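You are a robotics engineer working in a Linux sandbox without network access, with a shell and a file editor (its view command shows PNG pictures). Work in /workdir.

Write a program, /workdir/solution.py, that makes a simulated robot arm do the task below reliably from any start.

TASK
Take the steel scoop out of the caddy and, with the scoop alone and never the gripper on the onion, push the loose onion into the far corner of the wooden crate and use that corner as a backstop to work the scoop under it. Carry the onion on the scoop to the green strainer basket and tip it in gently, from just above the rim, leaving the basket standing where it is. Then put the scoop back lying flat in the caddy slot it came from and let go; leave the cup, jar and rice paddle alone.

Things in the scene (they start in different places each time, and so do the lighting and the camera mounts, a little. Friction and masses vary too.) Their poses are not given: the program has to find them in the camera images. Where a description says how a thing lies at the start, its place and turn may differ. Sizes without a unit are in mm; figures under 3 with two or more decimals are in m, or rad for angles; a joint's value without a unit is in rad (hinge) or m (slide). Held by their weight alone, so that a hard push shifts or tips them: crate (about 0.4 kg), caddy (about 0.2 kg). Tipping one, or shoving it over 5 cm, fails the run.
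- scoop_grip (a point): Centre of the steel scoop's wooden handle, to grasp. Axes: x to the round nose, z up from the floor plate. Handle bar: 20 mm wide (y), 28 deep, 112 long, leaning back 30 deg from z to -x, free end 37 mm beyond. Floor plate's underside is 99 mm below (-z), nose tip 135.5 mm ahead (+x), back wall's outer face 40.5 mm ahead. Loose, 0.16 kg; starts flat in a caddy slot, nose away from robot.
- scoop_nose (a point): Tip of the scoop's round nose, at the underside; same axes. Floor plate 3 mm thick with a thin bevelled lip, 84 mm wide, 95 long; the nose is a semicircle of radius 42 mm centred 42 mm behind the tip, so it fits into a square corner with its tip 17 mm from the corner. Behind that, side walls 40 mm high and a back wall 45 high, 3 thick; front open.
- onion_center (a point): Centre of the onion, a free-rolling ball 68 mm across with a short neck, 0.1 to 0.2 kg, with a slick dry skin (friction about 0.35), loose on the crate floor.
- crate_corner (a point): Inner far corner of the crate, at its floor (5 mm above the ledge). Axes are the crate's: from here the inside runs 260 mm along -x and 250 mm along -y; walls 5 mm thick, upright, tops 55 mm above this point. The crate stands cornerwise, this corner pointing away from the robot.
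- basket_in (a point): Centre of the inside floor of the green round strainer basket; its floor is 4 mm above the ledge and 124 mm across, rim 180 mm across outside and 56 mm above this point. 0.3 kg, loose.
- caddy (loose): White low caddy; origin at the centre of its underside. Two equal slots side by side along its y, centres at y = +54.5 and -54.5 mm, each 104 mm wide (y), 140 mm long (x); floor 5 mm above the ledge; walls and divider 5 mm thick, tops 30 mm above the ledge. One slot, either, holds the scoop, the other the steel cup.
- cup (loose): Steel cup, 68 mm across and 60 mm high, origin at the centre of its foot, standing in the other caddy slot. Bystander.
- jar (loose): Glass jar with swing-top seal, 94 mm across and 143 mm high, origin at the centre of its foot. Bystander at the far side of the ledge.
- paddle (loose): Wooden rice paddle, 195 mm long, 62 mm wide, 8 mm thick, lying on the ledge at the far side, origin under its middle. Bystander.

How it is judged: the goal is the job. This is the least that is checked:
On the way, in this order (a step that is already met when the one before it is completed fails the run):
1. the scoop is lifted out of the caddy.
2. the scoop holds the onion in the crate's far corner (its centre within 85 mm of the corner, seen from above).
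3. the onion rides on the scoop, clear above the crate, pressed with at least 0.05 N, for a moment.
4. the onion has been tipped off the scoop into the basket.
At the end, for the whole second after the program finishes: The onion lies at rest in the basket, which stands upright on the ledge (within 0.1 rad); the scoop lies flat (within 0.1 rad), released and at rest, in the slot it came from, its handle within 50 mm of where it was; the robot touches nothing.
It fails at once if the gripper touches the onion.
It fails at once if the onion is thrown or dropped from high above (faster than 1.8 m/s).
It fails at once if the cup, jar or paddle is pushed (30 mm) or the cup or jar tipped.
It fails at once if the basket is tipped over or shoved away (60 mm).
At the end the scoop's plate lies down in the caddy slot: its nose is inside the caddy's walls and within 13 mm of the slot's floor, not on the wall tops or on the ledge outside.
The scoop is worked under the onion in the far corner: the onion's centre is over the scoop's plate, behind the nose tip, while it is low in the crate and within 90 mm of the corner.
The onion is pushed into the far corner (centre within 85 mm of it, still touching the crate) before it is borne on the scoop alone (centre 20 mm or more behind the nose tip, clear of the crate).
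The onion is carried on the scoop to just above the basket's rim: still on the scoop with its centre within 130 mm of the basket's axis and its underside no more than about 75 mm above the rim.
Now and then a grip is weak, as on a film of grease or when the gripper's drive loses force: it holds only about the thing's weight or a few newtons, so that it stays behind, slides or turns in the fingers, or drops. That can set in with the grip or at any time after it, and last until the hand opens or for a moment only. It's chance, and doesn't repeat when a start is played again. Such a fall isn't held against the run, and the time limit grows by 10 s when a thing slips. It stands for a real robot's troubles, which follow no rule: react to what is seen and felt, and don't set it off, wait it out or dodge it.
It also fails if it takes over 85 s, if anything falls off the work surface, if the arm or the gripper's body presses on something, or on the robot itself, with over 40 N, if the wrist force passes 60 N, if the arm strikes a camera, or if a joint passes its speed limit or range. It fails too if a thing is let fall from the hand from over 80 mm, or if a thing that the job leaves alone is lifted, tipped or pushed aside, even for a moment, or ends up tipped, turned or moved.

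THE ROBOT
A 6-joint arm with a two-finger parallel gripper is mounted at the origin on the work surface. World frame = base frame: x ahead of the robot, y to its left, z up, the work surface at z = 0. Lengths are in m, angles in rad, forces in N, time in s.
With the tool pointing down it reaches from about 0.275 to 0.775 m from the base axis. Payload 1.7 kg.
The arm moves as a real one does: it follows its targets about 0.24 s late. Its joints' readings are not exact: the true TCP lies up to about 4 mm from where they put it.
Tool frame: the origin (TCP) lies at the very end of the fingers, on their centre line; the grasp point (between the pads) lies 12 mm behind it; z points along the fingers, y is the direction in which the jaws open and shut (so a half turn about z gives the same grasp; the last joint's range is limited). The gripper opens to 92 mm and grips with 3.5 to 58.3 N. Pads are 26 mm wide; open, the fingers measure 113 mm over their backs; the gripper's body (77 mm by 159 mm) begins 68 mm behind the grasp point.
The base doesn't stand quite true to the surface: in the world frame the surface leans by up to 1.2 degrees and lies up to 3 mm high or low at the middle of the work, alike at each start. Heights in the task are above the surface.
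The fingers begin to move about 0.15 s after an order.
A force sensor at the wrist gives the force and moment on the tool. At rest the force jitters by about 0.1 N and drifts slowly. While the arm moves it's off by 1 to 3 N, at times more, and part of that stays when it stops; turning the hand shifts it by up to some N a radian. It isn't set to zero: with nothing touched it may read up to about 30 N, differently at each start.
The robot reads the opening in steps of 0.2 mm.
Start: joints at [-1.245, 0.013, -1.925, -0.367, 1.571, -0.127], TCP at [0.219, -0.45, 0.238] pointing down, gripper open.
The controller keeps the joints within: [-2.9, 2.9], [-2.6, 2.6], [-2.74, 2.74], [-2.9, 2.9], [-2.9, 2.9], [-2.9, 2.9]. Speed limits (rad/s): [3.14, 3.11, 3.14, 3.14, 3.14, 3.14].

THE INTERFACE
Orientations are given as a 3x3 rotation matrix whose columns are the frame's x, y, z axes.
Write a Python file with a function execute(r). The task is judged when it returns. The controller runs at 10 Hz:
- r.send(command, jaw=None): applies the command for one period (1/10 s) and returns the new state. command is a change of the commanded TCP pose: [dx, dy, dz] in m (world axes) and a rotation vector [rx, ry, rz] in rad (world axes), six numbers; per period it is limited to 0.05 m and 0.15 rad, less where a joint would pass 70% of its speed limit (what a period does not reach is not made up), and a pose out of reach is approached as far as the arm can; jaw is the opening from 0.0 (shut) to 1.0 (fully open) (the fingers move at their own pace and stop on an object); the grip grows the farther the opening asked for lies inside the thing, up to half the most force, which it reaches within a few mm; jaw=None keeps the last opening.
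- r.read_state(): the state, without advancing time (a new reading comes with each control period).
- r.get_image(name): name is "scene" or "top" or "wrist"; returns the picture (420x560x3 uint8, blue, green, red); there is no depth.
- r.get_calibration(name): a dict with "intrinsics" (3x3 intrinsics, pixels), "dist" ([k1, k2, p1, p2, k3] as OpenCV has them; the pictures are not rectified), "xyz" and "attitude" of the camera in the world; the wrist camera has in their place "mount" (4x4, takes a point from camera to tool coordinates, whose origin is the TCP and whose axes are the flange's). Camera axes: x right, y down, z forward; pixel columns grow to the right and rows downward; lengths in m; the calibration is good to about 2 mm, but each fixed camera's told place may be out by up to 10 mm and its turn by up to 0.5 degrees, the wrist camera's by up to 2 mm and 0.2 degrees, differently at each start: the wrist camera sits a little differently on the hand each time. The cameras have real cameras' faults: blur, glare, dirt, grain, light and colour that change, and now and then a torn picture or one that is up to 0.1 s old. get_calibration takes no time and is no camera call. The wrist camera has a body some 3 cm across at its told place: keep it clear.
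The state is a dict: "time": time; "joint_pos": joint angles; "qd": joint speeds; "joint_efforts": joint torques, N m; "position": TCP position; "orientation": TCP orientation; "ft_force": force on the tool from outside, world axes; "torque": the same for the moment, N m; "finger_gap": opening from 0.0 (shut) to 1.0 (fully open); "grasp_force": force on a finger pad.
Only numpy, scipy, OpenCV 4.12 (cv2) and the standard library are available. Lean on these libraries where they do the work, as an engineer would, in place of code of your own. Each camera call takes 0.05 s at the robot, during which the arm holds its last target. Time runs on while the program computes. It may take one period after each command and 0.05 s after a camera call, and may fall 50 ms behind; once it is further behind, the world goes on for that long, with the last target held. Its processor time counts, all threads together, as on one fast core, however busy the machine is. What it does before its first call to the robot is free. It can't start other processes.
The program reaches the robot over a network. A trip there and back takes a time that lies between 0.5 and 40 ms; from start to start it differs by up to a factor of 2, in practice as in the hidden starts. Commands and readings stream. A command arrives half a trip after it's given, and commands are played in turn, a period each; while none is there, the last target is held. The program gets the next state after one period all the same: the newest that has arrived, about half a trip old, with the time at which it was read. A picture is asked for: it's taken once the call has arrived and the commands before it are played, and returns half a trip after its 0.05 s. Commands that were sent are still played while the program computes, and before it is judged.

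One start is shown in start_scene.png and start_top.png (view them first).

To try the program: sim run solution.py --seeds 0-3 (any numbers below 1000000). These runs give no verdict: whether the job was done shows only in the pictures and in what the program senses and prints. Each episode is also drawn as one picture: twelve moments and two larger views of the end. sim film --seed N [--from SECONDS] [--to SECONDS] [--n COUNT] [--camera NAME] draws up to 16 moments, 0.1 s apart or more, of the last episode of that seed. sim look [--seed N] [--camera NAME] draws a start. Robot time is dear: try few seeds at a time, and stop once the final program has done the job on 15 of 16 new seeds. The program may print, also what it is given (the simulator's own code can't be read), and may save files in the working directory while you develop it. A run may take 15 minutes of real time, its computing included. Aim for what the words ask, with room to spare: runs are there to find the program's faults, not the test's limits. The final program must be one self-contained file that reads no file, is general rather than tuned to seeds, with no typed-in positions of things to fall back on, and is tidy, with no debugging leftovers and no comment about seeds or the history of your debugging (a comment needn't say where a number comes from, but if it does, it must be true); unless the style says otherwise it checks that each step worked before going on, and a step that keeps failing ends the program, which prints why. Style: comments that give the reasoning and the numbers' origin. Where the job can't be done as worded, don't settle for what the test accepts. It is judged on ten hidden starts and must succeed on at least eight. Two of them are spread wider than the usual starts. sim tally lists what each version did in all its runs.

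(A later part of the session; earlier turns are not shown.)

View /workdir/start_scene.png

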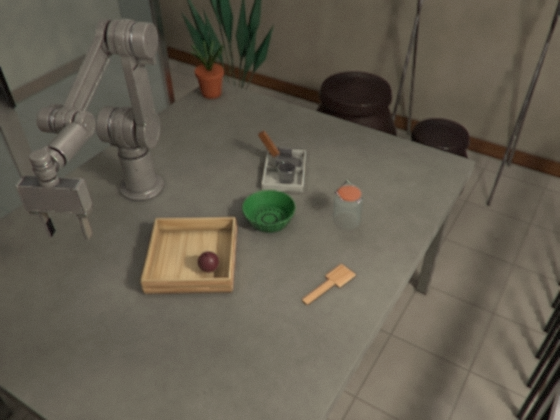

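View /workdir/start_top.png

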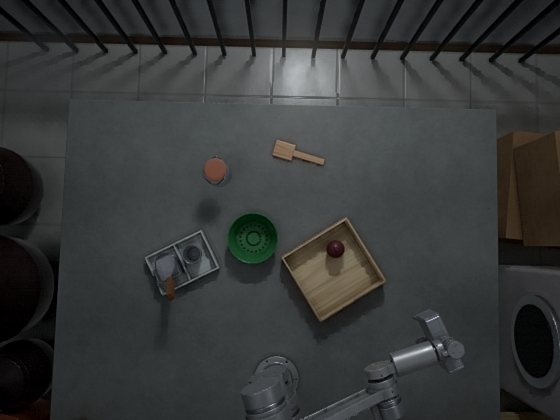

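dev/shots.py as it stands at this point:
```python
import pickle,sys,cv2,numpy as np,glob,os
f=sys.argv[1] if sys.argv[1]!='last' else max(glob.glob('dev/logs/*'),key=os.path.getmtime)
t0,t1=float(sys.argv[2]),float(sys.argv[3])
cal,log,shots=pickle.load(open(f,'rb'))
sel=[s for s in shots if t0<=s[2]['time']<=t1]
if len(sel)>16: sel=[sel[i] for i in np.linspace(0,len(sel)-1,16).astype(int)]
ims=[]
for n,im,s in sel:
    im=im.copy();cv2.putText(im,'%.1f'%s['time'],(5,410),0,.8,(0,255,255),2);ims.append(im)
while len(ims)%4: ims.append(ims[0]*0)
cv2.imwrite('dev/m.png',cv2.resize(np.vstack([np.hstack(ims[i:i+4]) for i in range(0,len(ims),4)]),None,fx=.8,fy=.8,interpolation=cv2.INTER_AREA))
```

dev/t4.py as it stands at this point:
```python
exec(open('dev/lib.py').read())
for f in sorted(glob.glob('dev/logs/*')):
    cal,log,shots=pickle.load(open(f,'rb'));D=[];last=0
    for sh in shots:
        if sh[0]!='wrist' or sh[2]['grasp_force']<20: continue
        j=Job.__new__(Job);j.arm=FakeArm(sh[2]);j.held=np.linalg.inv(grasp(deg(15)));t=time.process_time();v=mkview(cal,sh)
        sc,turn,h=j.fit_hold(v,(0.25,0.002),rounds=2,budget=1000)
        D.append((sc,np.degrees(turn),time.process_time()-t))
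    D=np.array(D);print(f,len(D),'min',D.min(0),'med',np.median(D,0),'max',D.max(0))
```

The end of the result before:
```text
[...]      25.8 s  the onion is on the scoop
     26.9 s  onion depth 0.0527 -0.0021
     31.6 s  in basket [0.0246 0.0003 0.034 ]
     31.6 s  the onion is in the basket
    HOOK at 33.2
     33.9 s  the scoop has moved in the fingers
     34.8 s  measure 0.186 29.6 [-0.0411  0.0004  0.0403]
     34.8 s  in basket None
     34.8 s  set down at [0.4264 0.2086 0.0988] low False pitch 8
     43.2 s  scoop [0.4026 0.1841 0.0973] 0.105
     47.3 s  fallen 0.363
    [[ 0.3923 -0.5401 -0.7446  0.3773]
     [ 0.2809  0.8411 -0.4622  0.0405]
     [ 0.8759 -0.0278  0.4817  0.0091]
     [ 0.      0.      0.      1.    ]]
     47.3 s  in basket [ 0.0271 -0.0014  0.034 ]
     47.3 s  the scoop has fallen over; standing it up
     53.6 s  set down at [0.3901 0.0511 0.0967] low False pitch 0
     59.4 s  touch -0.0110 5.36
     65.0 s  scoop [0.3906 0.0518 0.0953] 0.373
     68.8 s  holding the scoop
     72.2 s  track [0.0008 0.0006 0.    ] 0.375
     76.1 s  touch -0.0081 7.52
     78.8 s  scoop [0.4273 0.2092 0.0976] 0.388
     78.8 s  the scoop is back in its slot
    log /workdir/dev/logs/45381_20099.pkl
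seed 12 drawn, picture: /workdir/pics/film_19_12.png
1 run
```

```bash
cd /workdir; python3 dev/shots.py last 32 35; sim film --seed 12 --from 29.2 --to 31.6 --n 16 --camera wrist
```

View /workdir/dev/m.png

View /workdir/pics/part_2_12.png

```text
picture: /workdir/pics/part_2_12.png
```

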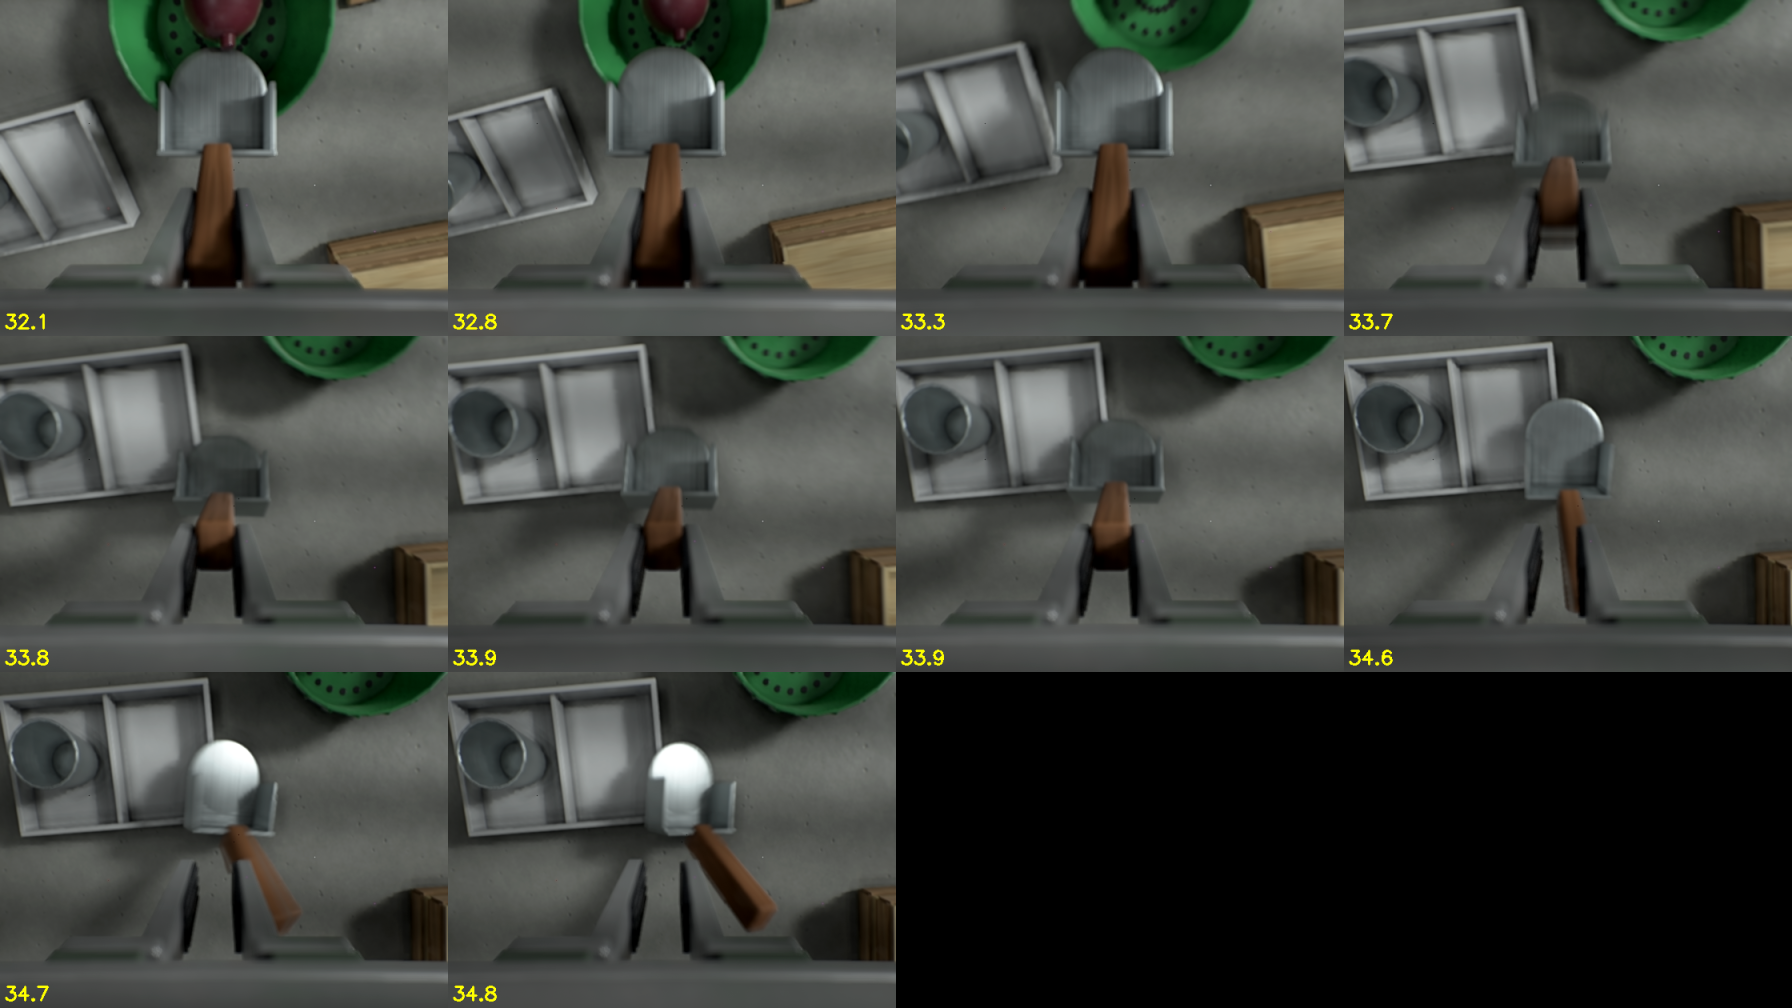

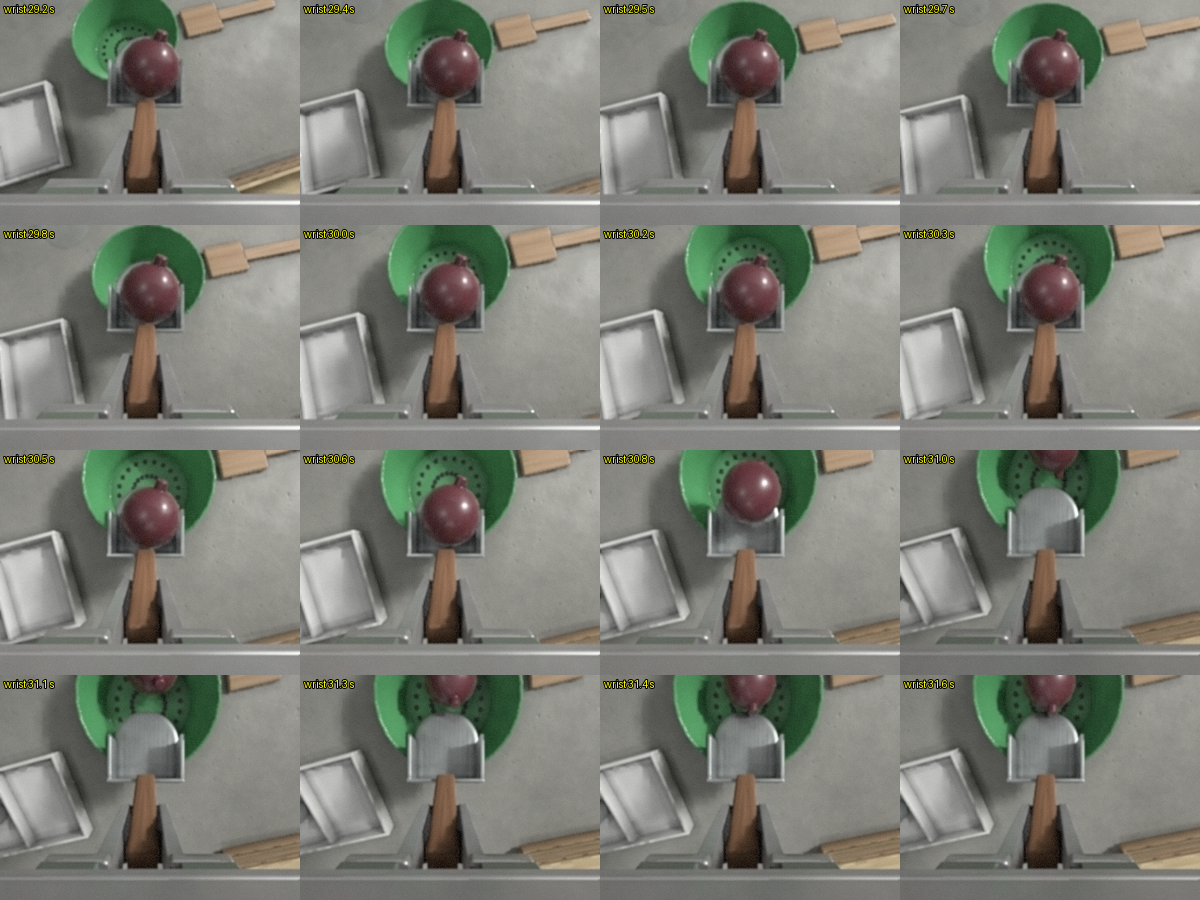

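```bash
cd /workdir; mkdir -p dev/looks; for s in $(seq 100 189); do f=$(sim look --seed $s --camera top | cut -d' ' -f2); mv $f dev/looks/top_$s.png; done; for s in $(seq 100 147); do f=$(sim look --seed $s --camera wrist | cut -d' ' -f2); mv $f dev/looks/wrist_$s.png; done
cat > dev/t6.py <<'E'
exec(open('dev/lib.py').read())
cal=pickle.load(open(sorted(glob.glob('dev/logs/43449*'))[0],'rb'))[0]
tile([cv2.resize(cv2.imread(f),(240,180)) for f in sorted(glob.glob('dev/looks/wrist*'))],8); os.rename('dev/m.png','dev/m2.png')
out=[];S=[]
_r=require
def require(c,m):
    S.append(sys._getframe(1).f_locals.get('score'))
import sys
for f in sorted(glob.glob('dev/looks/top*')):
    im=cv2.imread(f);k=cal['top'];C=pose(k['xyz']);C[:3,:3]=k['attitude'];v=View(im,k,C)
    crate,basket,caddy,slot,oth=overview(v)
    on=find_onion(v,apply(crate,CRATE_MIDDLE)+.034*UP,.15)
    def pl(P,col): cv2.polylines(im,[v.project(np.array(P)).round().astype(np.int32)],True,col)
    sq=np.array([[1,1,0],[1,-1,0],[-1,-1,0],[-1,1,0]])
    pl(apply(crate,(sq-[1,1,0])*.13+[0,0,.055]),(255,0,0));pl(apply(crate,sq*.01+[0,0,.055]),(255,0,255));pl(apply(in_slot(caddy,slot),sq*[.07,.052,0]+[.088,0,-.07]),(0,0,255));pl(apply(basket,sq*.01+[0,0,.055]),(0,255,255))
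    if on is not None: pl(on+sq*.008,(0,255,255)); o=apply(np.linalg.inv(crate@pose(yaw=np.pi/4)),on)
    else: print('no onion',f);o=[0,0]
    for p in oth: cv2.circle(im,tuple(v.project(np.array([*p,.055])).astype(int)),0,(255,255,0))
    S[-3:]=[[*S[-3:],flat_norm(apply(crate,CRATE_MIDDLE)),flat_norm(basket[:3,3]),flat_norm(caddy[:3,3]),o[0],o[1]]]
    out.append(cv2.resize(im[125:345,100:440],None,fx=.68,fy=.68,interpolation=cv2.INTER_AREA))
S=np.array(S);print(S.min(0),S.max(0));tile(out,9)
E
OMP_NUM_THREADS=1 python3 dev/t6.py
```

View /workdir/dev/m.png

View /workdir/dev/m2.png

```text
[ 0.1312  0.0974  0.0421  0.3873  0.4479  0.4859 -0.1564 -0.0243] [ 0.2082  0.1535  0.0563  0.6027  0.7184  0.6885 -0.0943  0.0316]
```

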